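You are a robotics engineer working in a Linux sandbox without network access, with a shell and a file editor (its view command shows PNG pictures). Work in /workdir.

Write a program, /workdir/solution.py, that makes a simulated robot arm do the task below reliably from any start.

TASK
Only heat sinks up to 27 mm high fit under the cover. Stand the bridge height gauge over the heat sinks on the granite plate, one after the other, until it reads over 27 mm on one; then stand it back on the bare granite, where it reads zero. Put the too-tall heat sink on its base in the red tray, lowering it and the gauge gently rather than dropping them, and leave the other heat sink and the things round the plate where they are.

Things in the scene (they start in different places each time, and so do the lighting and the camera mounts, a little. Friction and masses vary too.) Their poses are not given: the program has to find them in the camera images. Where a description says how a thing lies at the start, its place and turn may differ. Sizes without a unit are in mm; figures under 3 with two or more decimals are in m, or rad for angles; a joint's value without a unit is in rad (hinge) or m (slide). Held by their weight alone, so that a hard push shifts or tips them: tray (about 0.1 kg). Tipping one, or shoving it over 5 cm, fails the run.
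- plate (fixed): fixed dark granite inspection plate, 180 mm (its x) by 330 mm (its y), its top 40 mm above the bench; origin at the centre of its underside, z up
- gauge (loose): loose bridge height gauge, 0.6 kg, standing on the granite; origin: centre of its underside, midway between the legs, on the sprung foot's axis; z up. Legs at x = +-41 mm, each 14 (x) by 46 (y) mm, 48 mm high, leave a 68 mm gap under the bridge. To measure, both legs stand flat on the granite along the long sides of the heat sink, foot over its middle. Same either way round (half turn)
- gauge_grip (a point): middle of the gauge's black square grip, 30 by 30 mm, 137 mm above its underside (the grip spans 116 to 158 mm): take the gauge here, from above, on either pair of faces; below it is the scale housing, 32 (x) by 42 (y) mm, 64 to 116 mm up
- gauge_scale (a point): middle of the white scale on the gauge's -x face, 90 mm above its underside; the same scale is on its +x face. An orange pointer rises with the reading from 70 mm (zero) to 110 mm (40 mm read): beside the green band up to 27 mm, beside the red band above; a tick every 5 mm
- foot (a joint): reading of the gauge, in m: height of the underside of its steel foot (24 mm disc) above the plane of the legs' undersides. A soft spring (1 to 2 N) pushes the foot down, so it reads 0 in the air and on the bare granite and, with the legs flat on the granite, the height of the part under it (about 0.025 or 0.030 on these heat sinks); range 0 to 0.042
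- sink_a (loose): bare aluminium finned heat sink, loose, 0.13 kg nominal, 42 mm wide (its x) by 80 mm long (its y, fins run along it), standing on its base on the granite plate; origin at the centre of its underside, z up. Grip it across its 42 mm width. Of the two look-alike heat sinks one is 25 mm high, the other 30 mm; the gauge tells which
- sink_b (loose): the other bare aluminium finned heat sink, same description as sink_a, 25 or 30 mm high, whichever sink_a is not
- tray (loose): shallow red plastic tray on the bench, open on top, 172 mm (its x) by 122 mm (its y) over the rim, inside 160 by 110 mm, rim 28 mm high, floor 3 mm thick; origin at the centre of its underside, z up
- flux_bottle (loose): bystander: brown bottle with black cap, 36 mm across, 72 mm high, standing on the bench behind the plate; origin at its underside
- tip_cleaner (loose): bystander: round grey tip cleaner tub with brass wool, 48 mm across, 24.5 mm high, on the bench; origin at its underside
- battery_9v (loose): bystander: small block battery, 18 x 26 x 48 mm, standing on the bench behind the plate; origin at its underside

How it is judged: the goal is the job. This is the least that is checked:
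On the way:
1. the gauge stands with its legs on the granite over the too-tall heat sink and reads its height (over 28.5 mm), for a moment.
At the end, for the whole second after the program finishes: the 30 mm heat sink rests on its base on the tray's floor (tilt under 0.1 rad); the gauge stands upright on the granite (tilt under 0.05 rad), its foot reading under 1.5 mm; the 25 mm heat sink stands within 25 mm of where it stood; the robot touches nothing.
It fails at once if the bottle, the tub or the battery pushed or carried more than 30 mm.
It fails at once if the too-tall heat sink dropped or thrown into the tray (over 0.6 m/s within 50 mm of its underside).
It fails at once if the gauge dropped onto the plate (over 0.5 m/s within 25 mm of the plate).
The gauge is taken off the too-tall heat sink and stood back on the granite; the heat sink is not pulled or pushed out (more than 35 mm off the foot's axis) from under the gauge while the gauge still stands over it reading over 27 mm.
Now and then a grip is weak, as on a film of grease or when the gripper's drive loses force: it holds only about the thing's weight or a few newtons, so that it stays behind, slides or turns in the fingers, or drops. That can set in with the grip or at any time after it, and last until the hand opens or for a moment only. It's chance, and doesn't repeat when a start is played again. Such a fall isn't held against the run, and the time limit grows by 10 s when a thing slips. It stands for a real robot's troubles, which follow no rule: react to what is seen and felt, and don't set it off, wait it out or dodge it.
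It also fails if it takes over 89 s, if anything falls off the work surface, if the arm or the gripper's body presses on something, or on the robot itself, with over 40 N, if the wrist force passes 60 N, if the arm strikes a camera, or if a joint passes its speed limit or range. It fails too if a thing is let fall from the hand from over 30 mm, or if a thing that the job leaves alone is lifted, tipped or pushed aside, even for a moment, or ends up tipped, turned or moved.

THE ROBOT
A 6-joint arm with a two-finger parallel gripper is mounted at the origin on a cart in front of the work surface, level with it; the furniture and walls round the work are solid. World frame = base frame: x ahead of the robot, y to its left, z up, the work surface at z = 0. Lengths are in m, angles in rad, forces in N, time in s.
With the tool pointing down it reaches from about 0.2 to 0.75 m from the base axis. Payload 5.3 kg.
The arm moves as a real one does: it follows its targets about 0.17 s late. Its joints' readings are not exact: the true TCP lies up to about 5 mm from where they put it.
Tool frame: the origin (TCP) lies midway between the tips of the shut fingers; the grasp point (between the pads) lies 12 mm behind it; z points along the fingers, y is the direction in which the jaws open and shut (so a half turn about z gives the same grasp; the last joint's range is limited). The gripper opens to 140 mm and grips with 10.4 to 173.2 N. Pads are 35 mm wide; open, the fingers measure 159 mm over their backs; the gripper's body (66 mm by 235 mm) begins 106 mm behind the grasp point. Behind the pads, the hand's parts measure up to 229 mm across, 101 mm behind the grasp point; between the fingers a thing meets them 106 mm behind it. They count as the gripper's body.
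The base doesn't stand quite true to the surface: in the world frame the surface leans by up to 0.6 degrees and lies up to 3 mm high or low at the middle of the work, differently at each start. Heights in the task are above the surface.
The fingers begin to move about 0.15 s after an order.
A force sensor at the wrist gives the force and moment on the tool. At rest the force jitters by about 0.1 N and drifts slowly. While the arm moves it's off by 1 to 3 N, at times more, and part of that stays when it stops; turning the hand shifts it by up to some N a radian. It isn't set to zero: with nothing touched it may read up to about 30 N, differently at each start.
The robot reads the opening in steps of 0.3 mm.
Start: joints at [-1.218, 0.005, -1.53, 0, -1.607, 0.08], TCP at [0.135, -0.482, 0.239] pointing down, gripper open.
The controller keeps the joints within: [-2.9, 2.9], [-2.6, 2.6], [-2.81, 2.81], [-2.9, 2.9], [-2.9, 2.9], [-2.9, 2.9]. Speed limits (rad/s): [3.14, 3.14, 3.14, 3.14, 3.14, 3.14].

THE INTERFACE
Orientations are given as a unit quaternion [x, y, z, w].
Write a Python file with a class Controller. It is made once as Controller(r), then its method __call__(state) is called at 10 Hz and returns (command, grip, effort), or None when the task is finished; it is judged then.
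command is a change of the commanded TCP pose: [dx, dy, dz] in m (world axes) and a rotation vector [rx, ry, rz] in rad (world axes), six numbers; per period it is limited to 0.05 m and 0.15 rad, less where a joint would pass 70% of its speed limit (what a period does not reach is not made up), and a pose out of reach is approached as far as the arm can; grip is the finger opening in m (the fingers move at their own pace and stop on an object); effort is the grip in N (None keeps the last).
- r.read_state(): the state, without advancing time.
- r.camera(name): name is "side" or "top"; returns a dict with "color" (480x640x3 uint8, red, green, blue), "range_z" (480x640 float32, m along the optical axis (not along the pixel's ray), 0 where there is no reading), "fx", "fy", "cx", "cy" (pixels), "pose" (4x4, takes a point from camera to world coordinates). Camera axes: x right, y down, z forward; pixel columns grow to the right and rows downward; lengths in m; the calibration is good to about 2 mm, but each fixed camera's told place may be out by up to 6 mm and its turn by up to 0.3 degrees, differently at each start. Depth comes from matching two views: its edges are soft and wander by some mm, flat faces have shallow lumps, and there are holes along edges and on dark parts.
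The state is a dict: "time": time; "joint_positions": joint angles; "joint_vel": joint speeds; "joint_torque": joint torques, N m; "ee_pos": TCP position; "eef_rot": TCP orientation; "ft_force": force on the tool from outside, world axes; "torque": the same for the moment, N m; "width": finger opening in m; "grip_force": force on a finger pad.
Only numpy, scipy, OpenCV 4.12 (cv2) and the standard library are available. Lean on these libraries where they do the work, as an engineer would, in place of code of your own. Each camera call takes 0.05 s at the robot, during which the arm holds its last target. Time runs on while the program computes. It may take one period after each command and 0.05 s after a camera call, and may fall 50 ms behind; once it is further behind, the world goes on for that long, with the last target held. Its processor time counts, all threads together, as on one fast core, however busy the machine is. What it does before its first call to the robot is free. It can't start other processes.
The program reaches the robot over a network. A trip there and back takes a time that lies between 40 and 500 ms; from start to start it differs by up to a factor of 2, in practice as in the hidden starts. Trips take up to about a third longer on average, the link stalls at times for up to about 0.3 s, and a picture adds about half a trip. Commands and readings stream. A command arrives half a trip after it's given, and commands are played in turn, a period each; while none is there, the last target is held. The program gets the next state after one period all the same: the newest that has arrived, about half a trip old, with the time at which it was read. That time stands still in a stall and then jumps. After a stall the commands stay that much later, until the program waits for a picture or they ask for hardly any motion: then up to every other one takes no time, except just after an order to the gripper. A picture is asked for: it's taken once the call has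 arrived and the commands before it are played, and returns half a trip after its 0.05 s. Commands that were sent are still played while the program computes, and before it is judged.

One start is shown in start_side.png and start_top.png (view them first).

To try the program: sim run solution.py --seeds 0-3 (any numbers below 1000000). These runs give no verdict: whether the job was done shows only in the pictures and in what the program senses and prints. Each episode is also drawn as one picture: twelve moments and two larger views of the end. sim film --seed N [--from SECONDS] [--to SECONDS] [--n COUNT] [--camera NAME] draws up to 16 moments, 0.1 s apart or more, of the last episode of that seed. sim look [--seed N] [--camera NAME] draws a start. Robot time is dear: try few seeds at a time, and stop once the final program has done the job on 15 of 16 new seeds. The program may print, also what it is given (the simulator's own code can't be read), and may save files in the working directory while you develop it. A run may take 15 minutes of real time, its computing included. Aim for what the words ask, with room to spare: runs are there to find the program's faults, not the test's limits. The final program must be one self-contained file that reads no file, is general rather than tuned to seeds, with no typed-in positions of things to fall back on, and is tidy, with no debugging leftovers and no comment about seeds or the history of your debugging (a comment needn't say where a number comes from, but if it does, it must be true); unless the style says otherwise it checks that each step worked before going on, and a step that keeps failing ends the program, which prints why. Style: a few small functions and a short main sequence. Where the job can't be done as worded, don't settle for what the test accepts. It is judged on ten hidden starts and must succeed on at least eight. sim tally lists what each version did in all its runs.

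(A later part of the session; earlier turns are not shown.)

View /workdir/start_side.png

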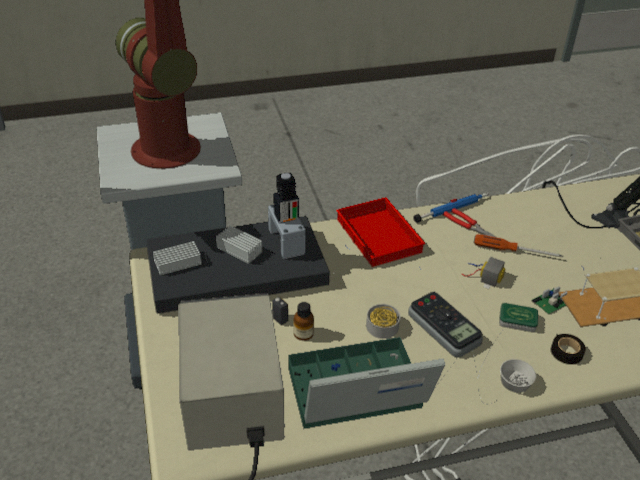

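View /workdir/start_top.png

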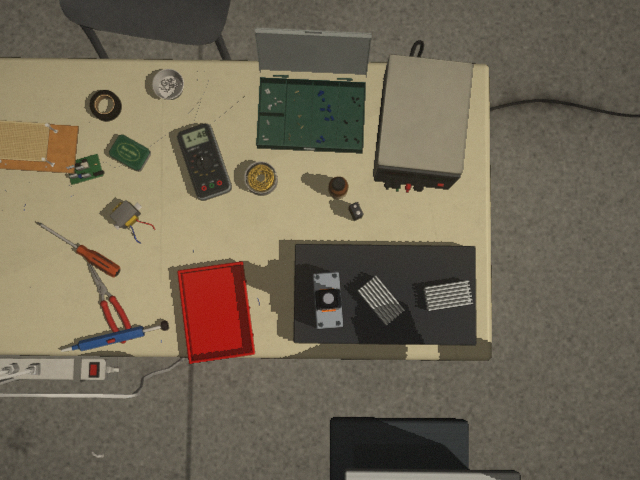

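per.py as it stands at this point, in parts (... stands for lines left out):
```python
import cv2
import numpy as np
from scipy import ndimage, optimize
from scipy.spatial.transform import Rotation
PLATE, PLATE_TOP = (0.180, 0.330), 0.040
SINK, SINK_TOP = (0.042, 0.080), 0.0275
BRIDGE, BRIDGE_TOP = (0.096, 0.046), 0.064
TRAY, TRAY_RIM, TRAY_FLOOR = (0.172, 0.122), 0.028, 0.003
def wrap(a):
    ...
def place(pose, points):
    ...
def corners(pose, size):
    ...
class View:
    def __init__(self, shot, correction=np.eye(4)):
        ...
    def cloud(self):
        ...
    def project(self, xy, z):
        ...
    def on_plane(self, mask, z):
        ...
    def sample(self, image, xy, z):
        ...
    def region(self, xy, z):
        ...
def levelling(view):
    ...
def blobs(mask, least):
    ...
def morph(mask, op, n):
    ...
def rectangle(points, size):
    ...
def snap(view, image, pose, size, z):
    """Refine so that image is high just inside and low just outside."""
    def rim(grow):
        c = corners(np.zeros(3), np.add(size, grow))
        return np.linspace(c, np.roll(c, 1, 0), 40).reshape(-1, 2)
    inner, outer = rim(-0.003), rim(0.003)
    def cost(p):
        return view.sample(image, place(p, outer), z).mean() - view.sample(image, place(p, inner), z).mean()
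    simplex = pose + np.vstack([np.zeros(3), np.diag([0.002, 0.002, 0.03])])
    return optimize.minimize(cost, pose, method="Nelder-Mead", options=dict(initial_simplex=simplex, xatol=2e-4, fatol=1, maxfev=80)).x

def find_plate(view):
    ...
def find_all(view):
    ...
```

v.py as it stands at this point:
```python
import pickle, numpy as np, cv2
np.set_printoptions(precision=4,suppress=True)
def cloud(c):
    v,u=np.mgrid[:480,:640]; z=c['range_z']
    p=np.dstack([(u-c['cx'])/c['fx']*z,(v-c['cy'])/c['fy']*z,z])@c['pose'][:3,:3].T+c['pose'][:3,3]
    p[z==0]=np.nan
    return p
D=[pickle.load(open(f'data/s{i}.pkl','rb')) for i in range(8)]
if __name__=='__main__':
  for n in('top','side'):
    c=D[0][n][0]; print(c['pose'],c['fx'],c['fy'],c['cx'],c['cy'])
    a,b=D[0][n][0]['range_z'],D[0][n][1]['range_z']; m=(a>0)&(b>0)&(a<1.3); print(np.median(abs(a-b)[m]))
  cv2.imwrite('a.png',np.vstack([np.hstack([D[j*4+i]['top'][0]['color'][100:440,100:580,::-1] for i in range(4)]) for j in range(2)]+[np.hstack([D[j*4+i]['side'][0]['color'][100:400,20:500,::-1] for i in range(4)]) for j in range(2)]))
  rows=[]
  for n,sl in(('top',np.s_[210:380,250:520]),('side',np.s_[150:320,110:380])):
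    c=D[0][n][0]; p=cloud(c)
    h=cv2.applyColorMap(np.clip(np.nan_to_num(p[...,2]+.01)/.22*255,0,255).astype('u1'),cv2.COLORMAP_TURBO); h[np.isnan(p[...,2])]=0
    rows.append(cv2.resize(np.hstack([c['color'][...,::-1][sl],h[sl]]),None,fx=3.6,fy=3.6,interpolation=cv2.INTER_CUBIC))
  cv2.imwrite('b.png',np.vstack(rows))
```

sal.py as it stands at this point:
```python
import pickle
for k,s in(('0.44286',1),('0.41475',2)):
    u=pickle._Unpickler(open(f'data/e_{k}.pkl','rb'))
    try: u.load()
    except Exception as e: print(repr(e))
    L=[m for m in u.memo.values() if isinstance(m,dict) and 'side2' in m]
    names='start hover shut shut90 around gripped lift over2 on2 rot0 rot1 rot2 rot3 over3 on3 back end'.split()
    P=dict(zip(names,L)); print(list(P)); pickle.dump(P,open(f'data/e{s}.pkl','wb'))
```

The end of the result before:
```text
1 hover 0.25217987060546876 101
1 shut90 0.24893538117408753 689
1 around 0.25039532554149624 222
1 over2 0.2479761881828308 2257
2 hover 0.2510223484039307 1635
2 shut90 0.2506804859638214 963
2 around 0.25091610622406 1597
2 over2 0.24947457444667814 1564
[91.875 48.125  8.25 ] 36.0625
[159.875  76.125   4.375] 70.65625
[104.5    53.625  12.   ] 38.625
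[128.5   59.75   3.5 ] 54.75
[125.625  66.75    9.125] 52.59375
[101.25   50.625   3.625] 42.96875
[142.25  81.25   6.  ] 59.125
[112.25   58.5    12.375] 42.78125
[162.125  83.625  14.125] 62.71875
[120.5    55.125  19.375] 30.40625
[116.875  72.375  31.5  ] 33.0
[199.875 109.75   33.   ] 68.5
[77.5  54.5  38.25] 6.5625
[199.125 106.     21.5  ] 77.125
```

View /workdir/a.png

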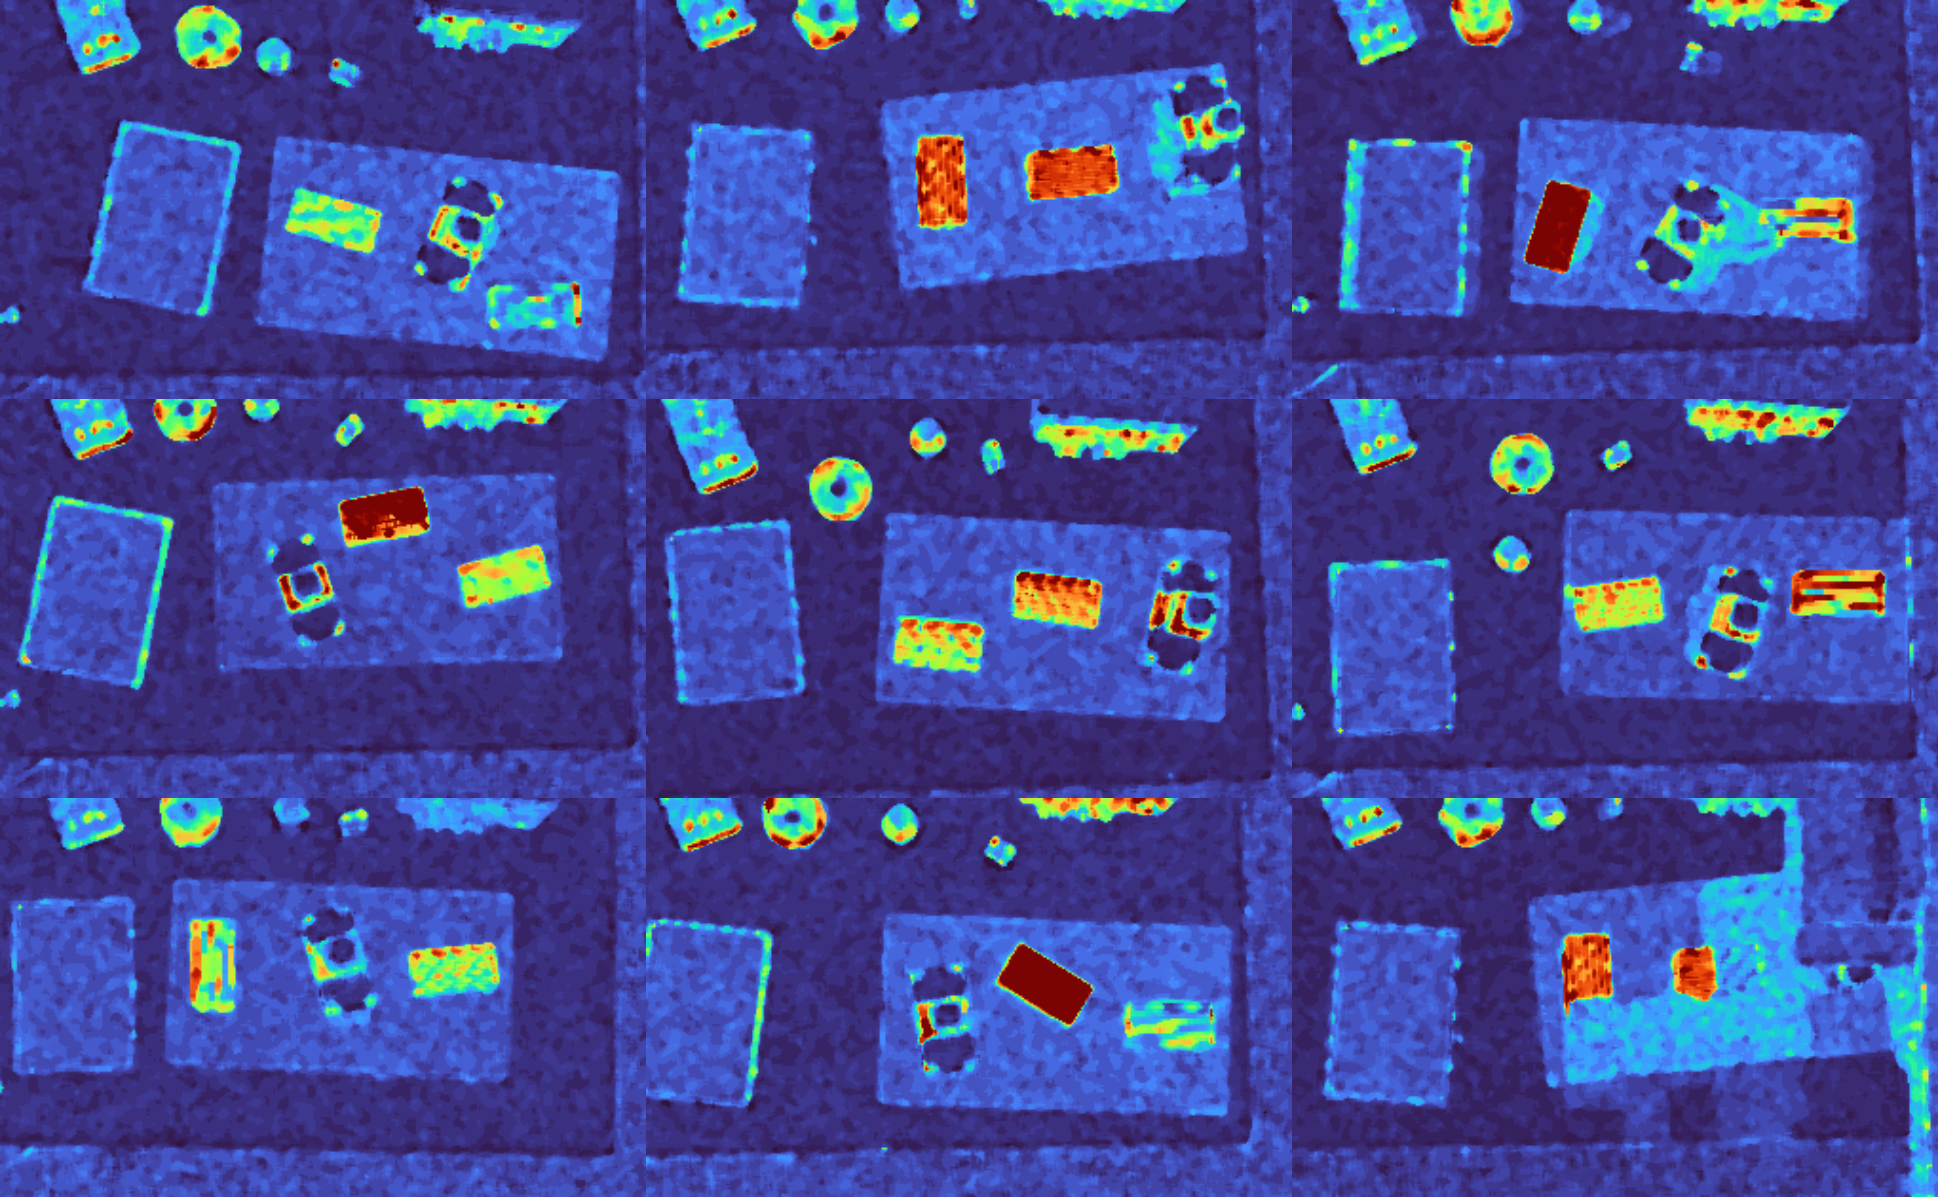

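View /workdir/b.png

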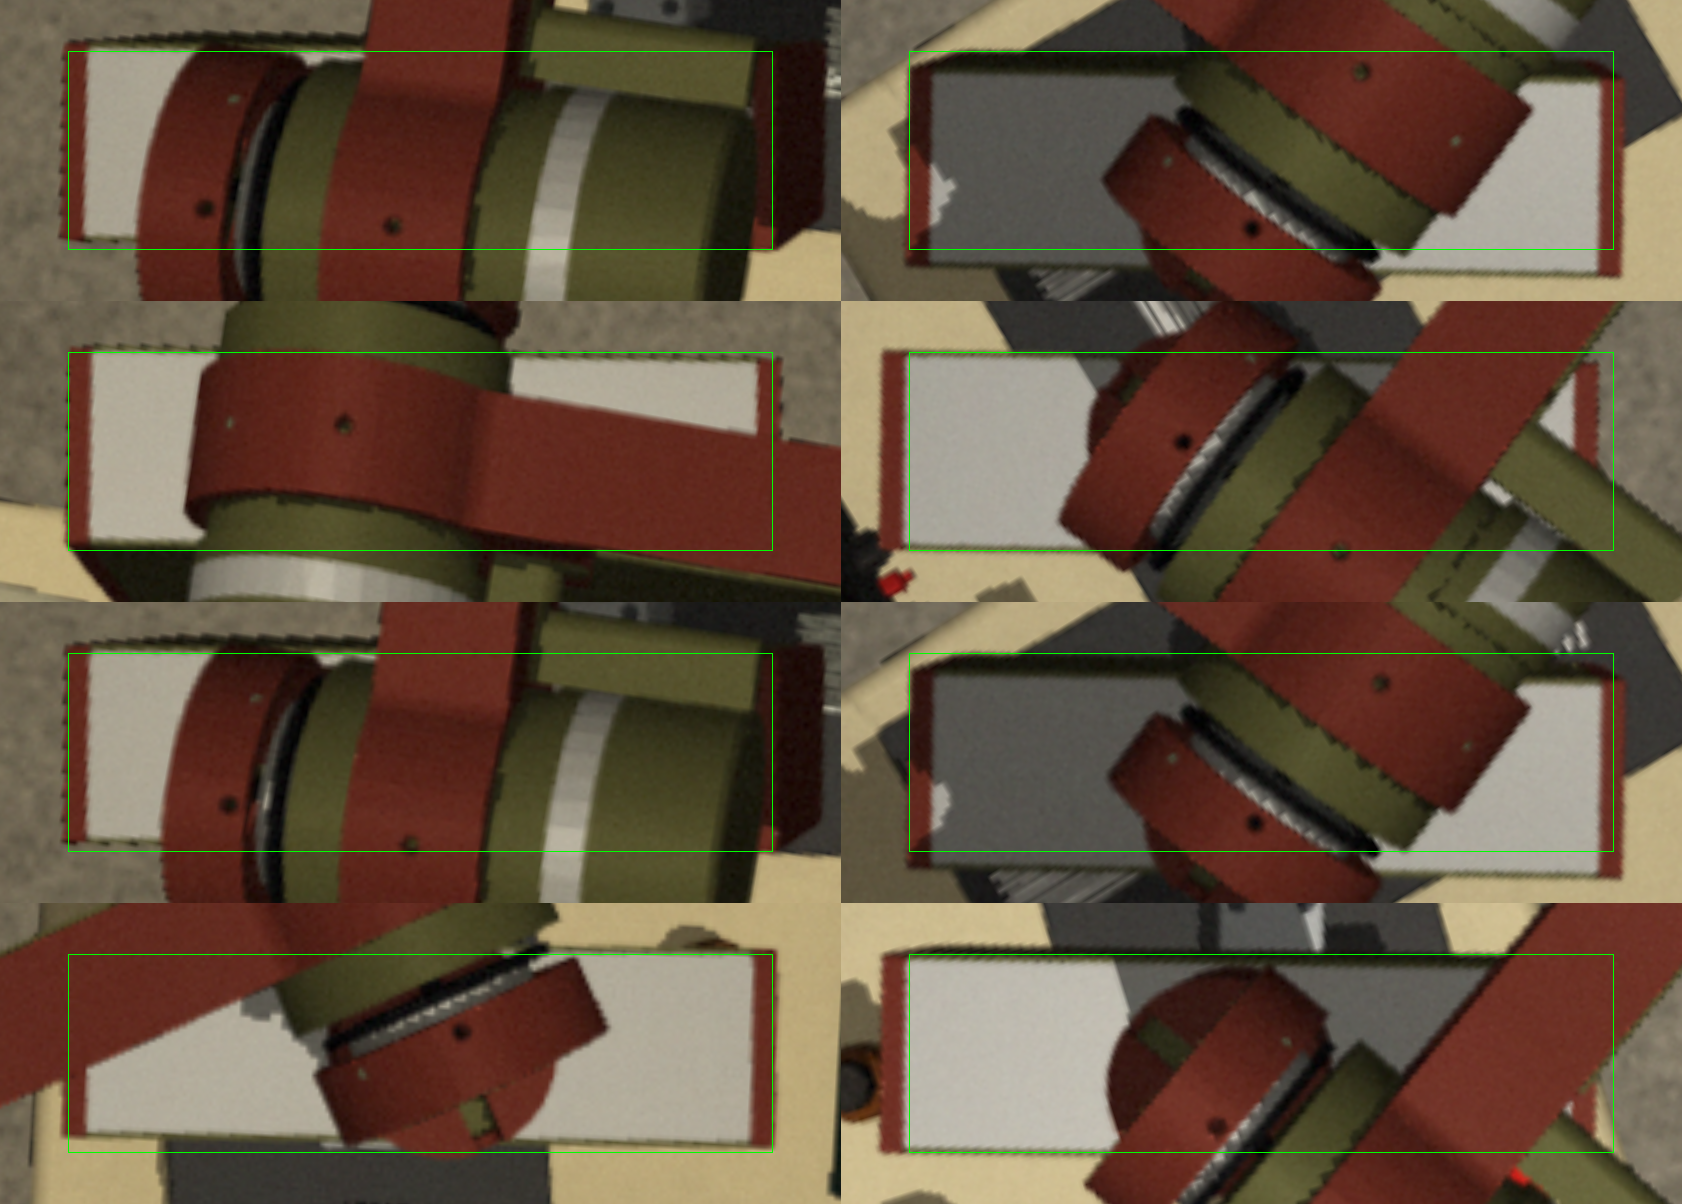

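```bash
cd /workdir; cat > solution.py <<'E'
"""Find the too-tall heat sink with the bridge gauge and put it in the red tray.

The top camera locates the things and the hand; the side camera reads the gauge's pointer.
A pose is (x, y, yaw) as the top camera sees it, and a height is taken from the bench.
"""
import cv2
import numpy as np
from scipy import ndimage, optimize
from scipy.spatial.transform import Rotation

PLATE, PLATE_TOP = (0.180, 0.330), 0.040
SINK, SINK_HEIGHT, LIMIT = (0.042, 0.080), 0.0275, 0.027  # the height is the mean of the two
BRIDGE, BRIDGE_HEIGHT = (0.096, 0.046), 0.064
CAP, CAP_HEIGHT = (0.018, 0.018), 0.160  # the bright disc on top of the gauge
GRIP_WIDTH, HOUSING_RADIUS, POINTER_ZERO = 0.030, 0.027, 0.070
TRAY, TRAY_INSIDE, TRAY_RIM, TRAY_FLOOR = (0.172, 0.122), (0.160, 0.110), 0.028, 0.003
HAND, OPEN_FINGERS = (0.066, 0.235), (0.035, 0.095)
HAND_LID, HAND_LID_HEIGHT = (0.061, 0.219), 0.250  # the hand's grey top, above the TCP
GAUGE_HOLD, SINK_HOLD = 0.132, 0.011  # fingertips above the underside of the thing held
TRAVEL_Z, SINK_CARRY_Z, GAUGE_LIFT = 0.240, 0.125, 0.048
EFFORT, TOUCH, BUMP = 22.0, 3.5, 9.0  # N
QUARTER_TURN = np.array([0, 0, np.pi / 2])
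TRIES = 4


class Fault(Exception):
    """A step did not work."""


def check(condition, why):
    if not condition:
        raise Fault(why)


# ---------------------------------------------------------------- geometry

def place(pose, points):
    """Take points from the frame of a pose to the world."""
    c, s = np.cos(pose[2]), np.sin(pose[2])
    return np.asarray(points) @ [[c, s], [-s, c]] + pose[:2]


def outline(size, count=30):
    """Points along the four sides of a centred rectangle, side after side."""
    corners = np.array([[1, 1], [-1, 1], [-1, -1], [1, -1]]) * size / 2
    return np.linspace(corners, np.roll(corners, 1, 0), count, axis=1).reshape(-1, 2)


def grid(reach, step):
    """Points (rows, columns, 2) within the reach in x and y of the origin."""
    axes = [np.arange(-n, n + 1) * step for n in np.rint(np.broadcast_to(reach, 2) / step)]
    return np.stack(np.meshgrid(*axes, indexing="ij"), -1)


def distance(points, pose, size):
    """Distance of points from a rectangle, negative inside it."""
    over = abs(place([0, 0, -pose[2]], points - pose[:2])) - np.divide(size, 2)
    return np.linalg.norm(np.maximum(over, 0), axis=-1) + np.minimum(over.max(-1), 0)


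def wrap(angle, period=np.pi):
    return (angle + period / 2) % period - period / 2


# ---------------------------------------------------------------- seeing

class View:
    """One picture, with the means to go between its pixels and the world."""

    def __init__(self, shot, levelling=np.eye(4)):
        self.color, self.depth = shot["color"], shot["range_z"]
        self.pose = levelling @ shot["pose"]
        lens = [[shot["fx"], 0, shot["cx"]], [0, shot["fy"], shot["cy"]], [0, 0, 1]]
        self.eye, self.to_ray = self.pose[:3, 3], self.pose[:3, :3] @ np.linalg.inv(lens)

    def rays(self, mask):
        return np.insert(np.argwhere(mask)[:, ::-1], 2, 1, axis=1) @ self.to_ray.T

    def heights(self):
        rows, columns = np.indices(self.depth.shape, sparse=True)
        a, b, c = self.to_ray[2]
        return np.where(self.depth > 0, self.eye[2] + self.depth * (a * columns + b * rows + c), np.nan)

    def project(self, xy, z):
        """Pixels (row, column) of points at height z."""
        pixels = (np.insert(xy, 2, z, axis=-1) - self.eye) @ np.linalg.inv(self.to_ray).T
        return pixels[..., 1::-1] / pixels[..., 2:]

    def channels(self):
        return cv2.split(self.color.astype(np.float32))

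    def metal(self):
        """High on bright grey, low on dark or warm colours; logarithmic, so that shade keeps the contrast."""
        red, _, blue = self.channels()
        return np.log(np.maximum(2 * blue - red, 0) + 25)


def sample(image, pixels):
    return ndimage.map_coordinates(image, np.moveaxis(pixels, -1, 0), order=1, mode="nearest")


def morph(image, operation, size):
    return cv2.morphologyEx(image.astype(np.float32), operation, np.ones((size, size), np.uint8))


def largest_patch(mask):
    labels, count = ndimage.label(morph(mask, cv2.MORPH_OPEN, 5))
    check(count, "the plate or the tray is not in view")
    return labels == 1 + np.bincount(labels.ravel())[1:].argmax()


def find_levelling(view):
    """The transform that puts the bench, as this camera sees it, at z = 0."""
    mask = abs(view.heights()) < 0.025
    points = view.eye + view.rays(mask)[::23] * view.depth[mask][::23, None]
    points = points[(points[:, 0] > 0.25) & (np.linalg.norm(points, axis=1) < 0.8)]
    terms, near = np.c_[points[:, :2], np.ones(len(points))], slice(None)
    for tolerance in (0.012, 0.008, 0.006, 0.006):
        plane = np.linalg.lstsq(terms[near], points[near, 2], rcond=None)[0]
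        near = abs(terms @ plane - points[:, 2]) < tolerance
    levelling = np.eye(4)
    levelling[2, [0, 1, 3]] = -plane
    return levelling


def enclose(view, mask, size, z, name):
    """Pose of the rectangle round a mask's pixels, which lie at height z."""
    rays = view.rays(mask)
    points = view.eye[:2] + rays[:, :2] * (z - view.eye[2]) / rays[:, 2:]
    centre, sides, angle = cv2.minAreaRect(points.astype(np.float32))
    check(np.allclose(sorted(sides), sorted(size), atol=0.025), f"cannot make out the {name}")
    swapped = (sides[0] > sides[1]) != (size[0] > size[1])
    return np.array([*centre, wrap(np.radians(angle + 90 * swapped))])


def find_plate(view):
    grey = cv2.cvtColor(view.color, cv2.COLOR_RGB2GRAY)
    flat = largest_patch(abs(view.heights() - PLATE_TOP - 0.005) < 0.017)
    granite = (abs(grey / np.median(grey[flat]) - 1) < 0.25) * morph(flat, cv2.MORPH_DILATE, 9)
    return enclose(view, morph(granite, cv2.MORPH_OPEN, 5), PLATE, PLATE_TOP, "plate")


def find_tray(view):
    red, green, blue = view.channels()
    return enclose(view, largest_patch(red > 2 * np.maximum(green, blue) + 10), TRAY, TRAY_RIM, "tray")


def search_outline(view, image, size, z, near, reach, turn=np.pi / 2, allowed=lambda xy: True):
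    """The best bright rectangle at height z within reach of a pose, and the contrast of its weakest side."""
    radius, step = np.hypot(*size) / 2 + 0.006, 0.002
    cells = place(near, grid(np.add(reach, radius), step))
    patch = sample(image, view.project(cells, z))
    usable = (distance(cells, near, np.multiply(reach, 2)) <= 0) & allowed(cells)
    found = []
    for yaw in np.linspace(-turn, turn, 1 + 2 * round(turn / 0.09)):
        edge = distance(grid(radius, step), np.array([0, 0, yaw]), size)
        inside, outside = (np.clip(1 - abs(edge / 0.0025 + side), 0, 1) for side in (1, -1))
        score = cv2.filter2D(patch, -1, inside / inside.sum() - outside / outside.sum()) * usable
        found.append((score.max(), *cells.reshape(-1, 2)[score.argmax()], near[2] + yaw))
    return refine_outline(view, image, size, z, np.array(max(found)[1:]))


def refine_outline(view, image, size, z, pose):
    rims = np.array([outline(np.add(size, growth)) for growth in (-0.004, 0.004)])

    def contrasts(trial):
        inside, outside = sample(image, view.project(place(trial, rims), z))
        return (inside - outside).reshape(4, -1).mean(1)

    simplex = pose + np.vstack([np.zeros(3), np.diag([0.002, 0.002, 0.03])])
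    pose = optimize.minimize(lambda trial: -contrasts(trial).sum(), pose, method="Nelder-Mead",
                             options={"initial_simplex": simplex, "maxfev": 70}).x
    return pose, contrasts(pose).min()


def mean_height(view, xy, z, window):
    """Mean measured height in a window of pixels round points expected at height z."""
    heights = view.heights()
    total, share = (cv2.blur(image, (window, window)) for image in (np.nan_to_num(heights), 1.0 * (view.depth > 0)))
    return sample(total / np.maximum(share, 0.01), view.project(xy, z))


def find_gauge(view, plate):
    metal, z = view.metal(), PLATE_TOP + BRIDGE_HEIGHT
    gauge, contrast = search_outline(view, metal, BRIDGE, z, plate, np.divide(PLATE, 2),
                                     allowed=lambda xy: mean_height(view, xy, z, 15) > z - 0.01)
    check(contrast > 0.15, "no gauge stands on the plate")
    cap, contrast = search_outline(view, metal, CAP, PLATE_TOP + CAP_HEIGHT, gauge, 0.012, turn=0)
    check(contrast > 0.15 and np.linalg.norm((cap - gauge)[:2]) < 0.005, "the gauge is not upright")
    return gauge


def find_sink(view, support, near, reach, avoid=None):
    """Pose of a heat sink that stands at height `support`, or None; one at `avoid` is passed over."""
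    z = support + SINK_HEIGHT

    def allowed(xy):
        low = abs(mean_height(view, xy, z, 15) - support - 0.02) < 0.02
        return low if avoid is None else low & (distance(xy, avoid, SINK) > 0.015)

    sink, contrast = search_outline(view, morph(view.metal(), cv2.MORPH_CLOSE, 3), SINK, z, near, reach,
                                    allowed=allowed)
    return sink if contrast > 0.2 else None


def find_both_sinks(view, plate):
    """Both heat sinks, the one that looks taller first."""
    first = find_sink(view, PLATE_TOP, plate, np.divide(PLATE, 2))
    second = find_sink(view, PLATE_TOP, plate, np.divide(PLATE, 2), avoid=first)
    check(first is not None and second is not None, "cannot make out two heat sinks on the plate")
    return sorted([first, second], key=lambda sink: -mean_height(view, sink[None, :2], PLATE_TOP + SINK_HEIGHT, 19)[0])


def find_pointer(view, gauge, z, bias, reach):
    """How far (up, sideways), in m, the side camera sees the pointer from height z on the scale, less the bias."""
    sight = view.eye[:2] - gauge[:2]
    facing = np.cos(np.arctan2(sight[1], sight[0]) - gauge[2])
    bar = place(gauge, [(face * 0.0185, y) for face in (1, -1) if face * facing > -0.1
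                        for y in np.linspace(-0.012, 0.012, 13)])
    pixels = view.project(bar, z)
    sideways = np.array([-sight[1], sight[0]]) / np.linalg.norm(sight)
    slopes = (np.array([view.project(bar[0], z + 0.01), view.project(bar[0] + 0.01 * sideways, z)]) - pixels[0]) / 0.01
    red, green, blue = view.channels()
    orange = np.maximum(np.minimum(red - green, green - blue) - blue / 4, 0)
    shifts = grid(reach, 0.0005).reshape(-1, 2)
    score = sample(orange, pixels + ((shifts + bias) @ slopes)[:, None]).mean(1)
    check(score.max() > 6, "cannot see the gauge's pointer")
    peak = np.linalg.norm(shifts - shifts[score.argmax()], axis=1) < 0.008
    return np.average(shifts, axis=0, weights=peak * np.maximum(score - 0.75 * score.max(), 0))


# ---------------------------------------------------------------- planning

def gauge_room(centres, yaw, plate, sinks):
    """For gauges at these centres: the room to the plate's edge and to the nearest heat sink."""
    points = centres[:, None] + place([0, 0, yaw], outline(BRIDGE, 7))
    legs = abs(outline(BRIDGE, 7)[:, 0]) > 0.03
    to_sinks = np.min([distance(points, sink, SINK) for sink in sinks], axis=0)
    return -distance(points, plate, PLATE).max(1), to_sinks[:, legs].min(1), to_sinks.min(1)


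def measuring_spot(plate, sinks):
    """Over the middle of the first heat sink, a little off it if a leg needs the room."""
    shifts = grid((0.005, 0.008), 0.001).reshape(-1, 2)
    centres = place(sinks[0], shifts)
    to_edge, legs_to_sinks, _ = gauge_room(centres, sinks[0][2], plate, sinks)
    room = np.minimum(to_edge + 0.008, legs_to_sinks)
    return np.append(centres[np.argmax(room - 0.1 * np.linalg.norm(shifts, axis=1))], sinks[0][2])


def way_is_clear(gauge_xy, sink, tray):
    """Whether the heat sink can pass the gauge's housing on a straight way to the tray."""
    way = (tray - sink)[:2]
    middle = np.append(sink[:2] + way / 2, np.arctan2(way[1], way[0]))
    return distance(gauge_xy, middle, (np.linalg.norm(way), 0)) > np.hypot(*SINK) / 2 + HOUSING_RADIUS + 0.012


def hand_room(gauge_xy, sink):
    """Room between the gauge and the body of a hand that takes this heat sink."""
    return distance(gauge_xy, sink + QUARTER_TURN, HAND) - HOUSING_RADIUS


def parking_spot(plate, sinks, tray):
    """Bare granite where the gauge leaves room to take the first heat sink to the tray."""
    tall, options = sinks[0], []
    centres = place(plate, grid(np.divide(PLATE, 2) - 0.03, 0.006).reshape(-1, 2))
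    liking = 0.008 * way_is_clear(centres, tall, tray) - 0.02 * np.linalg.norm(centres - tall[:2], axis=1)
    for yaw in plate[2] + np.arange(6) * np.pi / 6:
        to_edge, _, to_sinks = gauge_room(centres, yaw, plate, sinks)
        to_fingers = distance(centres[:, None] + place([0, 0, yaw], outline(BRIDGE, 7)),
                              tall + QUARTER_TURN, OPEN_FINGERS).min(1)
        room = np.min([to_edge, to_sinks, to_fingers, hand_room(centres, tall)], axis=0)
        score = np.minimum(room, 0.025) + liking - 0.002 * abs(wrap(yaw - tall[2]))
        options.append((score.max(), room[score.argmax()], *centres[score.argmax()], yaw))
    _, room, *spot = max(options)
    check(room > 0.006, "no room for the gauge on the granite")
    return np.array(spot)


# ---------------------------------------------------------------- moving

class Arm:
    """Motions with the tool pointing down. Each is a generator of commands, one per period."""

    def __init__(self, state):
        self.state, self.fresh = state, True
        self.target = self.measured()  # (x, y, yaw, z) as the joints tell it
        self.error = np.zeros(4)  # where the top camera sees the hand, less where the joints put it
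        self.opening = state["width"]
        self.held = None  # width of the thing in the fingers
        self.rest_z = None  # height of the TCP at which that thing should touch down

    def update(self, state):
        self.state, self.fresh = state, state["time"] > self.state["time"]

    def measured(self):
        x_axis = Rotation.from_quat(self.state["eef_rot"]).apply([1, 0, 0])
        return np.insert(self.state["ee_pos"], 2, np.arctan2(x_axis[1], x_axis[0]))

    def force(self):
        return self.state["ft_force"][2]

    def step(self, change=np.zeros(4)):
        self.target = self.target + change
        yield [change[0], change[1], change[3], 0, 0, change[2]], self.opening, EFFORT
        if self.held and self.state["width"] < self.held - 0.008:
            self.held = None
            raise Fault("it slipped out of the fingers")

    def wait(self, periods):
        for _ in range(periods):
            yield from self.step()

    def until(self, condition, why):
        for _ in range(30):
            if condition():
                return
            yield from self.step()
        raise Fault(why)

    def settle(self):
        yield from self.until(lambda: np.linalg.norm((self.measured() - self.target)[[0, 1, 3]]) < 0.003
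                              and abs(self.state["joint_vel"]).max() < 0.015, "the arm does not reach its target")

    def path(self, goal, speed):
        """The steps of a smooth straight move."""
        way = goal - self.target
        length = np.linalg.norm(way[[0, 1, 3]])
        seconds = max(1.5 * length / speed, 1.2 * abs(way[2]), np.sqrt(5 * length), 0.1)
        share = np.linspace(0, 1, 1 + int(np.ceil(10 * seconds)))
        return np.diff(share ** 2 * (3 - 2 * share))[:, None] * way

    def travel(self, pose, speed=0.45):
        """Move level to a pose, by the nearer half turn that the last joint allows."""
        x, y, yaw = pose - self.error[:3]
        yaws = self.target[2] + wrap(yaw - self.target[2]) + np.array([0, np.pi, -np.pi])
        yaw = yaws[abs(yaws - np.arctan2(y, x)) < 2.7][0]
        for change in self.path(np.array([x, y, yaw, self.target[3]]), speed):
            yield from self.step(change)
        yield from self.settle()

    def rise(self, z, speed=0.3):
        for change in self.path(np.append(self.target[:3], z), speed):
            yield from self.step(change)

    def descend(self, z, speed):
        """Go down to z; returns False if it met something on the way."""
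        free = self.force()
        for change in [*self.path(np.append(self.target[:3], z), speed), *np.zeros((3, 4))]:
            yield from self.until(lambda: self.fresh, "no readings from the robot")
            yield from self.step(change)
            if self.force() - free > BUMP:
                yield from self.step(np.array([0, 0, 0, self.measured()[3] + 0.002 - self.target[3]]))
                yield from self.wait(5)
                return False
        return True

    def grasp(self, pose, z, width):
        self.opening = width + 0.028
        yield from self.travel(pose)
        yield from self.until(lambda: abs(self.state["width"] - self.opening) < 0.003, "the fingers do not open")
        check((yield from self.descend(z, 0.15)), "the fingers met something on the way down")
        self.opening = 0.0
        yield from self.until(lambda: self.state["width"] < width + 0.003, "the fingers do not close")
        yield from self.wait(3)
        check(self.state["width"] > width - 0.003, "the fingers closed on nothing")
        self.held, self.rest_z = width, z

    def set_down(self, margin):
        """Lower the thing held until it is felt to touch, creeping within the margin of where it should."""
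        if self.target[3] > self.rest_z + margin:
            yield from self.descend(self.rest_z + margin, 0.08)
        free = self.force()
        while self.force() - free < TOUCH:
            while self.force() - free < TOUCH:
                if self.target[3] < self.rest_z - margin:
                    return False
                yield from self.step(np.array([0, 0, 0, -0.0005 * self.fresh]))
            yield from self.step(np.array([0, 0, 0, 0.0005]))
            yield from self.wait(3)
        return True

    def release(self):
        """Open the fingers and draw them up."""
        self.opening, self.held = max(self.opening, (self.held or SINK[0]) + 0.02), None
        yield from self.until(lambda: self.state["width"] > self.opening - 0.003, "the fingers do not open")
        yield from self.rise(TRAVEL_Z)


# ---------------------------------------------------------------- the job

class Controller:
    def __init__(self, robot):
        self.robot, self.arm = robot, Arm(robot.read_state())
        self.levelling = self.plate = self.tray = self.gauge = self.pointer_bias = None
        self.sinks, self.tall_known = [], False  # once it is known, the tall heat sink is the first
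        self.commands = self.main()

    def __call__(self, state):
        self.arm.update(state)
        return next(self.commands, None)

    def main(self):
        try:
            for step in (self.survey, self.register_hand, self.gauge_the_sinks, self.remove_tall_sink):
                yield from self.attempt(step)
            print("Done: the tall heat sink is in the tray and the gauge stands on the granite.")
        except Fault as fault:
            print(f"Stopped: {fault}")

    def attempt(self, step):
        """Run a step; after a fault, put down what is held and start the step again."""
        for _ in range(TRIES):
            try:
                return (yield from step())
            except Fault as fault:
                why = f"{step.__name__}: {fault}"
                print(f"{self.arm.state['time']:.1f} s, {why}")
            try:
                if self.arm.held:
                    yield from self.arm.rise(self.arm.target[3] + 0.003)
                    yield from self.arm.wait(4)
                    yield from self.arm.set_down(0.008)
            except Fault as fault:
                print(f"while putting it down: {fault}")
            yield from self.arm.release()
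        raise Fault(f"{why} ({TRIES} tries)")

    def look(self):
        """A top view with the arm beyond the end of the plate that is away from the tray."""
        away = -np.sign(self.tray[1] - self.plate[1])
        yield from self.arm.travel(np.append(place(self.plate, (-0.08, 0.3 * away)), self.arm.target[2]))
        return View(self.robot.camera("top"), self.levelling)

    def survey(self):
        shot = self.robot.camera("top")
        self.levelling = find_levelling(View(shot))
        view = View(shot, self.levelling)
        self.plate, self.tray = find_plate(view), find_tray(view)
        self.gauge, self.sinks = find_gauge(view, self.plate), find_both_sinks(view, self.plate)
        yield from self.arm.rise(TRAVEL_Z)

    def register_hand(self):
        """Show the hand to the top camera, turned so that the wrist hides neither end of it."""
        yield from self.arm.travel(np.append(self.plate[:2], np.arctan2(self.plate[1], self.plate[0]) - 0.9))
        view, told = View(self.robot.camera("top"), self.levelling), self.arm.measured()
        seen, contrast = search_outline(view, view.metal(), HAND_LID, told[3] + HAND_LID_HEIGHT, told[:3], 0.018, turn=0)
        check(contrast > 0.15, "cannot make out the hand")
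        self.arm.error[:3] = seen - told[:3]

    def gauge_the_sinks(self):
        gauge = self.gauge if self.gauge is not None else self.relocate((yield from self.look()))
        self.gauge = None
        yield from self.arm.grasp(gauge, PLATE_TOP + GAUGE_HOLD, GRIP_WIDTH)
        self.pointer_bias = np.zeros(2)
        if all(distance(gauge[:2], sink, SINK) > 0.012 for sink in self.sinks):
            self.pointer_bias = self.pointer(0, 0.02)
        for _ in self.sinks:
            if not self.tall_known:
                height = yield from self.stand_gauge(measuring_spot(self.plate, self.sinks), SINK_HEIGHT, 0.0045)
                self.tall_known = height > LIMIT
                if not self.tall_known:
                    self.sinks.reverse()
        check(self.tall_known, "neither heat sink reads over the limit")
        yield from self.stand_gauge(parking_spot(self.plate, self.sinks, self.tray), 0, 0.0015)
        yield from self.arm.release()

    def relocate(self, view):
        """Update the heat sinks that are in plain view, and return the gauge's pose."""
        seen = [find_sink(view, PLATE_TOP, sink, 0.02) for sink in self.sinks]
        self.sinks = [old if new is None else new for old, new in zip(self.sinks, seen)]
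        return find_gauge(view, self.plate)

    def pointer(self, reading, reach):
        """How far (up, sideways) the pointer is from where this reading and a firm grip would put it."""
        hand = self.arm.measured() + self.arm.error
        z = hand[3] - GAUGE_HOLD + POINTER_ZERO + reading
        return find_pointer(View(self.robot.camera("side")), hand[:3], z, self.pointer_bias, reach)

    def check_hanging_gauge(self):
        """The pointer rests at zero in the air, so it shows how the gauge hangs; returns its shift upward."""
        up, sideways = self.pointer(0, (0.03, 0.012))
        if up < -0.005:
            self.arm.rest_z -= up
        check(max(-up, abs(sideways)) <= 0.005, "the gauge has slid in the fingers")
        return up

    def stand_gauge(self, spot, expected, tolerance):
        """Carry the gauge to a spot and stand it there; the reading is the pointer's rise from its zero in the air."""
        yield from self.arm.rise(self.arm.rest_z + GAUGE_LIFT, 0.1)
        yield from self.arm.settle()
        self.check_hanging_gauge()
        yield from self.arm.travel(spot, 0.15)
        zero = self.check_hanging_gauge()
        touched = yield from self.arm.set_down(0.006)
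        check(touched and self.arm.target[3] < self.arm.rest_z + 0.005, "the gauge's legs are not on the granite")
        reading = expected + self.pointer(expected, (0.014, 0.008))[0] - zero
        print(f"The gauge reads {1000 * reading:.1f} mm.")
        check(abs(reading - expected) < tolerance, "the reading is not plausible")
        return reading

    def remove_tall_sink(self):
        view = yield from self.look()
        gauge, self.tray = find_gauge(view, self.plate), find_tray(view)
        if self.sink_in_tray(view):
            return
        sink, support = self.find_tall_sink(view)
        check(hand_room(gauge[:2], sink) > 0.003, "the gauge is in the way of the hand")
        yield from self.arm.grasp(sink + QUARTER_TURN, support + SINK_HOLD, SINK[0])
        yield from self.arm.rise(SINK_CARRY_Z if way_is_clear(gauge[:2], sink, self.tray) else TRAVEL_Z, 0.15)
        yaw = self.arm.target[2] + wrap(self.tray[2] - self.arm.target[2], np.pi / 2)
        yield from self.arm.travel(np.append(self.tray[:2], yaw), 0.25)
        self.arm.rest_z = TRAY_FLOOR + SINK_HOLD
        yield from self.arm.set_down(0.008)
        yield from self.arm.release()
        view = yield from self.look()
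        check(self.sink_in_tray(view), "the heat sink does not stand in the tray")
        find_gauge(view, self.plate)

    def find_tall_sink(self, view):
        """Pose of the tall heat sink and the height it stands at: on the plate or, after a fall, the bench."""
        between = np.append((self.plate + self.tray)[:2] / 2, self.plate[2])
        for support, near in ((PLATE_TOP, self.plate), (0.0, between)):
            sink = find_sink(view, support, near, np.divide(PLATE, 2), avoid=self.sinks[1])
            if sink is not None:
                return sink, support
        raise Fault("cannot find the tall heat sink standing on its base")

    def sink_in_tray(self, view):
        sink = find_sink(view, TRAY_FLOOR, self.tray, np.divide(TRAY_INSIDE, 2))
        return sink is not None and distance(place(sink, outline(SINK)), self.tray, TRAY_INSIDE).max() < 0.003
E
cat > t.py <<'E'
import solution as S, pickle, time, numpy as np, cv2, glob,sys
from solution import *
np.set_printoptions(precision=4,suppress=True,linewidth=200)
ro=S.refine_outline
def rr(*a):
    r=ro(*a); print('   ',a[2],r[0],round(r[1],2)); return r
S.refine_outline=rr
o=[]
for i in range(8):
    d=pickle.load(open(f'data/s{i}.pkl','rb')); c=d['top'][0]; t=time.process_time()
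    v=View(c,find_levelling(View(c))); p=find_plate(v); tr=find_tray(v); g=find_gauge(v,p); s=find_both_sinks(v,p)
    t1=time.process_time(); k=parking_spot(p,s,tr); m=measuring_spot(p,s)
    print(i,p,tr,t1-t,time.process_time()-t1,m-s[0],way_is_clear(k[:2],s[0],tr),[find_pointer(View(x),g,.11,0,.02) for x in d['side']])
    print('neg',find_sink(v,.003,tr,np.divide(TRAY_INSIDE,2)),find_sink(v,0,np.append((p+tr)[:2]/2,p[2]),np.divide(PLATE,2)))
    im=cv2.resize(v.color[...,::-1],None,fx=3,fy=3,interpolation=cv2.INTER_CUBIC)
    for q,z,h,col in [(p,PLATE,.04,(0,255,0)),(g,BRIDGE,.104,(0,255,0)),(s[0],SINK,.0675,(0,255,0)),(s[1],SINK,.0675,(0,255,0)),(m,BRIDGE,.04,(255,0,255)),(k,BRIDGE,.04,(255,255,0)),(s[0]+QUARTER_TURN,HAND,.04,(0,255,255))]:
        cv2.polylines(im,[np.rint((v.project(place(q,outline(z,1)),h)[:,::-1]*3+1)*16).astype('i4')],True,col,1,cv2.LINE_AA,4)
    w,u=(v.project(p[:2],.04)*3).astype(int); o.append(im[w-200:w+200,u-330:u+330])
o.append(o[0]*0); cv2.imwrite('a.png',np.vstack([np.hstack(o[i*3:i*3+3]) for i in range(3)]))
for s in(1,2):
    P=pickle.load(open(f'data/e{s}.pkl','rb')); L=find_levelling(View(P['start']['top'])); b=0
    for k in('hover','shut90','over2'):
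        v=View(P[k]['top'],L); h=Arm(P[k]['st']).measured(); print(k,search_outline(v,v.metal(),HAND_LID,h[3]+.25,h[:3],.018,turn=0)[0]-h[:3])
    for k,e,re in(('gripped',0,.02),('lift',0,(.03,.012)),('over2',0,(.03,.012)),('on2',.0275,(.014,.008)),('rot0',0,(.03,.012))):
        h=Arm(P[k]['st']).measured(); r=[find_pointer(View(P[k][c]),h[:3],h[3]-.128+.07+e,b,re) for c in('side','side2')]; print(k,r)
        if k=='gripped': b=r[0]
E
python3 t.py
```

View /workdir/a.png

```text
    (0.096, 0.046) [ 0.4883  0.0812 -0.4225] 0.53
    (0.018, 0.018) [ 0.4887  0.0801 -0.3366] 0.92
    (0.042, 0.08) [ 0.5013  0.1921 -0.2627] 0.75
    (0.042, 0.08) [0.423  0.006  0.0349] 0.4
0 [ 0.4765  0.0902 -0.1009] [ 0.5053  0.3527 -0.1909] 0.634877519 0.056957904000000115 [0. 0. 0.] True [array([0.0076, 0.001 ]), array([0.0074, 0.0014]), array([0.0075, 0.0012])]
    (0.042, 0.08) [ 0.5393  0.2909 -0.0831] -0.01
    (0.042, 0.08) [ 0.5167  0.2473 -0.2095] 0.07
neg None None
    (0.096, 0.046) [ 0.5433 -0.0296  0.1395] 0.46
    (0.018, 0.018) [ 0.545  -0.0304  0.1543] 0.79
    (0.042, 0.08) [0.5051 0.2078 1.6086] 0.63
    (0.042, 0.08) [0.5112 0.0872 0.0664] 0.62
1 [0.5076 0.0918 0.0876] [ 0.4781  0.3936 -0.0882] 0.5638250449999997 0.056138313000000384 [ 0.001 -0.001  0.   ] True [array([-0.004 , -0.0082]), array([-0.004 , -0.0082]), array([-0.0039, -0.0083])]
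    (0.042, 0.08) [ 0.3978  0.4464 -0.6186] 0.03
    (0.042, 0.08) [0.4642 0.3125 1.4759] 0.0
neg None None
    (0.096, 0.046) [ 0.4662  0.1293 -0.5869] 0.57
    (0.018, 0.018) [ 0.4659  0.1281 -0.339 ] 0.84
    (0.042, 0.08) [0.4775 0.244  1.2384] 0.72
    (0.042, 0.08) [ 0.4771  0.0156 -0.0223] 0.7
2 [ 0.4839  0.1206 -0.0824] [ 0.4846  0.3943 -0.0628] 0.5383934849999998 0.06237625800000002 [ 0.0059 -0.0073  0.    ] True [array([-0.0079,  0.0011]), array([-0.0079,  0.0013]), array([-0.008 ,  0.0011])]
    (0.042, 0.08) [ 0.4374  0.4514 -0.1244] -0.0
    (0.042, 0.08) [0.5008 0.31   1.5087] 0.06
neg None None
    (0.096, 0.046) [0.5039 0.2048 0.32  ] 0.26
    (0.018, 0.018) [0.5035 0.2041 0.1347] 0.7
    (0.042, 0.08) [0.5743 0.1296 0.1818] 0.59
    (0.042, 0.08) [0.5164 0.019  0.2444] 0.49
3 [0.5245 0.1262 0.0191] [ 0.5091  0.4062 -0.1999] 0.5697484979999996 0.06872046300000001 [-0.0064  0.007   0.    ] False [array([-0.0052,  0.007 ]), array([-0.0051,  0.0072]), array([-0.0052,  0.0071])]
    (0.042, 0.08) [ 0.4404  0.4733 -0.9363] -0.0
    (0.042, 0.08) [0.4301 0.3379 1.3766] 0.0
neg None None
    (0.096, 0.046) [ 0.4997 -0.0084 -0.2902] 0.55
    (0.018, 0.018) [ 0.5007 -0.0087 -0.2116] 0.98
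    (0.042, 0.08) [ 0.4831  0.2108 -0.1109] 0.72
    (0.042, 0.08) [ 0.5216  0.0997 -0.1533] 0.71
4 [ 0.5061  0.1001 -0.0891] [0.5209 0.4029 0.076 ] 0.5374232619999999 0.07920648099999994 [0. 0. 0.] True [array([-0.0014, -0.0067]), array([-0.0014, -0.0067]), array([-0.0014, -0.0067])]
    (0.042, 0.08) [0.6016 0.354  0.7339] -0.06
    (0.042, 0.08) [ 0.5107  0.3189 -1.4899] -0.0
neg None None
    (0.096, 0.046) [ 0.4837  0.076  -0.3183] 0.42
    (0.018, 0.018) [ 0.484   0.0748 -0.2054] 0.98
    (0.042, 0.08) [0.5034 0.1809 0.1223] 0.75
    (0.042, 0.08) [ 0.5097 -0.0279 -0.0412] 0.56
5 [ 0.5009  0.0695 -0.0463] [0.4678 0.4001 0.0193] 0.5697738979999993 0.07410777700000004 [0. 0. 0.] False [array([-0.0006, -0.0024]), array([-0.0005, -0.0028]), array([-0.0006, -0.0025])]
    (0.042, 0.08) [ 0.3994  0.4546 -1.1134] -0.01
    (0.042, 0.08) [ 0.5092  0.3187 -1.5455] 0.08
neg None None
    (0.096, 0.046) [0.5317 0.1629 0.2889] 0.3
    (0.018, 0.018) [0.5322 0.163  0.0752] 0.77
    (0.042, 0.08) [0.5283 0.0527 0.1212] 0.49
    (0.042, 0.08) [ 0.5294  0.2817 -1.5269] 0.44
6 [ 0.5188  0.1596 -0.0217] [0.5074 0.4179 0.0523] 0.5387955450000002 0.05929108599999999 [ 0.0002 -0.005   0.    ] True [array([-0.0011,  0.0091]), array([-0.0011,  0.0092]), array([-0.0011,  0.0091])]
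    (0.042, 0.08) [ 0.5349  0.3658 -0.036 ] 0.0
    (0.042, 0.08) [ 0.5533  0.338  -1.5108] -0.01
neg None None
    (0.096, 0.046) [0.4752 0.1886 0.1372] 0.38
    (0.018, 0.018) [0.4755 0.1876 0.1017] 0.62
    (0.042, 0.08) [ 0.5069  0.0938 -0.5691] 0.64
    (0.042, 0.08) [ 0.4698 -0.0221 -0.0139] 0.54
7 [ 0.4798  0.0809 -0.0519] [ 0.4874  0.4186 -0.1327] 0.5731055679999999 0.07356691699999995 [0. 0. 0.] False [array([ 0.0042, -0.0017]), array([ 0.0043, -0.0013]), array([ 0.0042, -0.0012])]
    (0.042, 0.08) [0.4005 0.3752 0.6394] 0.01
    (0.042, 0.08) [0.5144 0.3315 1.4405] 0.0
neg None None
    (0.061, 0.219) [ 0.5397 -0.0256  0.125 ] 0.1
hover [-0.0037  0.004  -0.0111]
    (0.061, 0.219) [ 0.5405 -0.0254  1.6875] 0.28
shut90 [-0.0029  0.0043 -0.0194]
    (0.061, 0.219) [ 0.5034  0.2116 -1.5506] 0.41
over2 [-0.0013  0.0044 -0.0163]
gripped [array([-0.0039, -0.0057]), array([-0.0038, -0.0059])]
lift [array([ 0.0001, -0.0001]), array([ 0.0001, -0.0002])]
over2 [array([0.0011, 0.0016]), array([0.0009, 0.0017])]
on2 [array([0.0019, 0.0015]), array([0.0019, 0.0015])]
rot0 [array([-0.0002,  0.0018]), array([0.    , 0.0017])]
    (0.061, 0.219) [ 0.4719  0.1275 -0.5983] 0.69
hover [ 0.0058 -0.0012 -0.015 ]
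    (0.061, 0.219) [0.4724 0.1276 0.9675] 0.27
shut90 [ 0.0062 -0.0011 -0.0198]
    (0.061, 0.219) [0.4838 0.2419 1.2294] 0.08
over2 [ 0.0062 -0.0017 -0.0098]
gripped [array([-0.0088,  0.0036]), array([-0.0088,  0.0038])]
lift [array([ 0.0004, -0.0008]), array([ 0.0004, -0.0007])]
over2 [array([-0.0058, -0.0099]), array([-0.0058, -0.0099])]
on2 [array([ 0.0033, -0.008 ]), array([ 0.0032, -0.008 ])]
rot0 [array([-0.0028, -0.0092]), array([-0.0027, -0.0091])]
```

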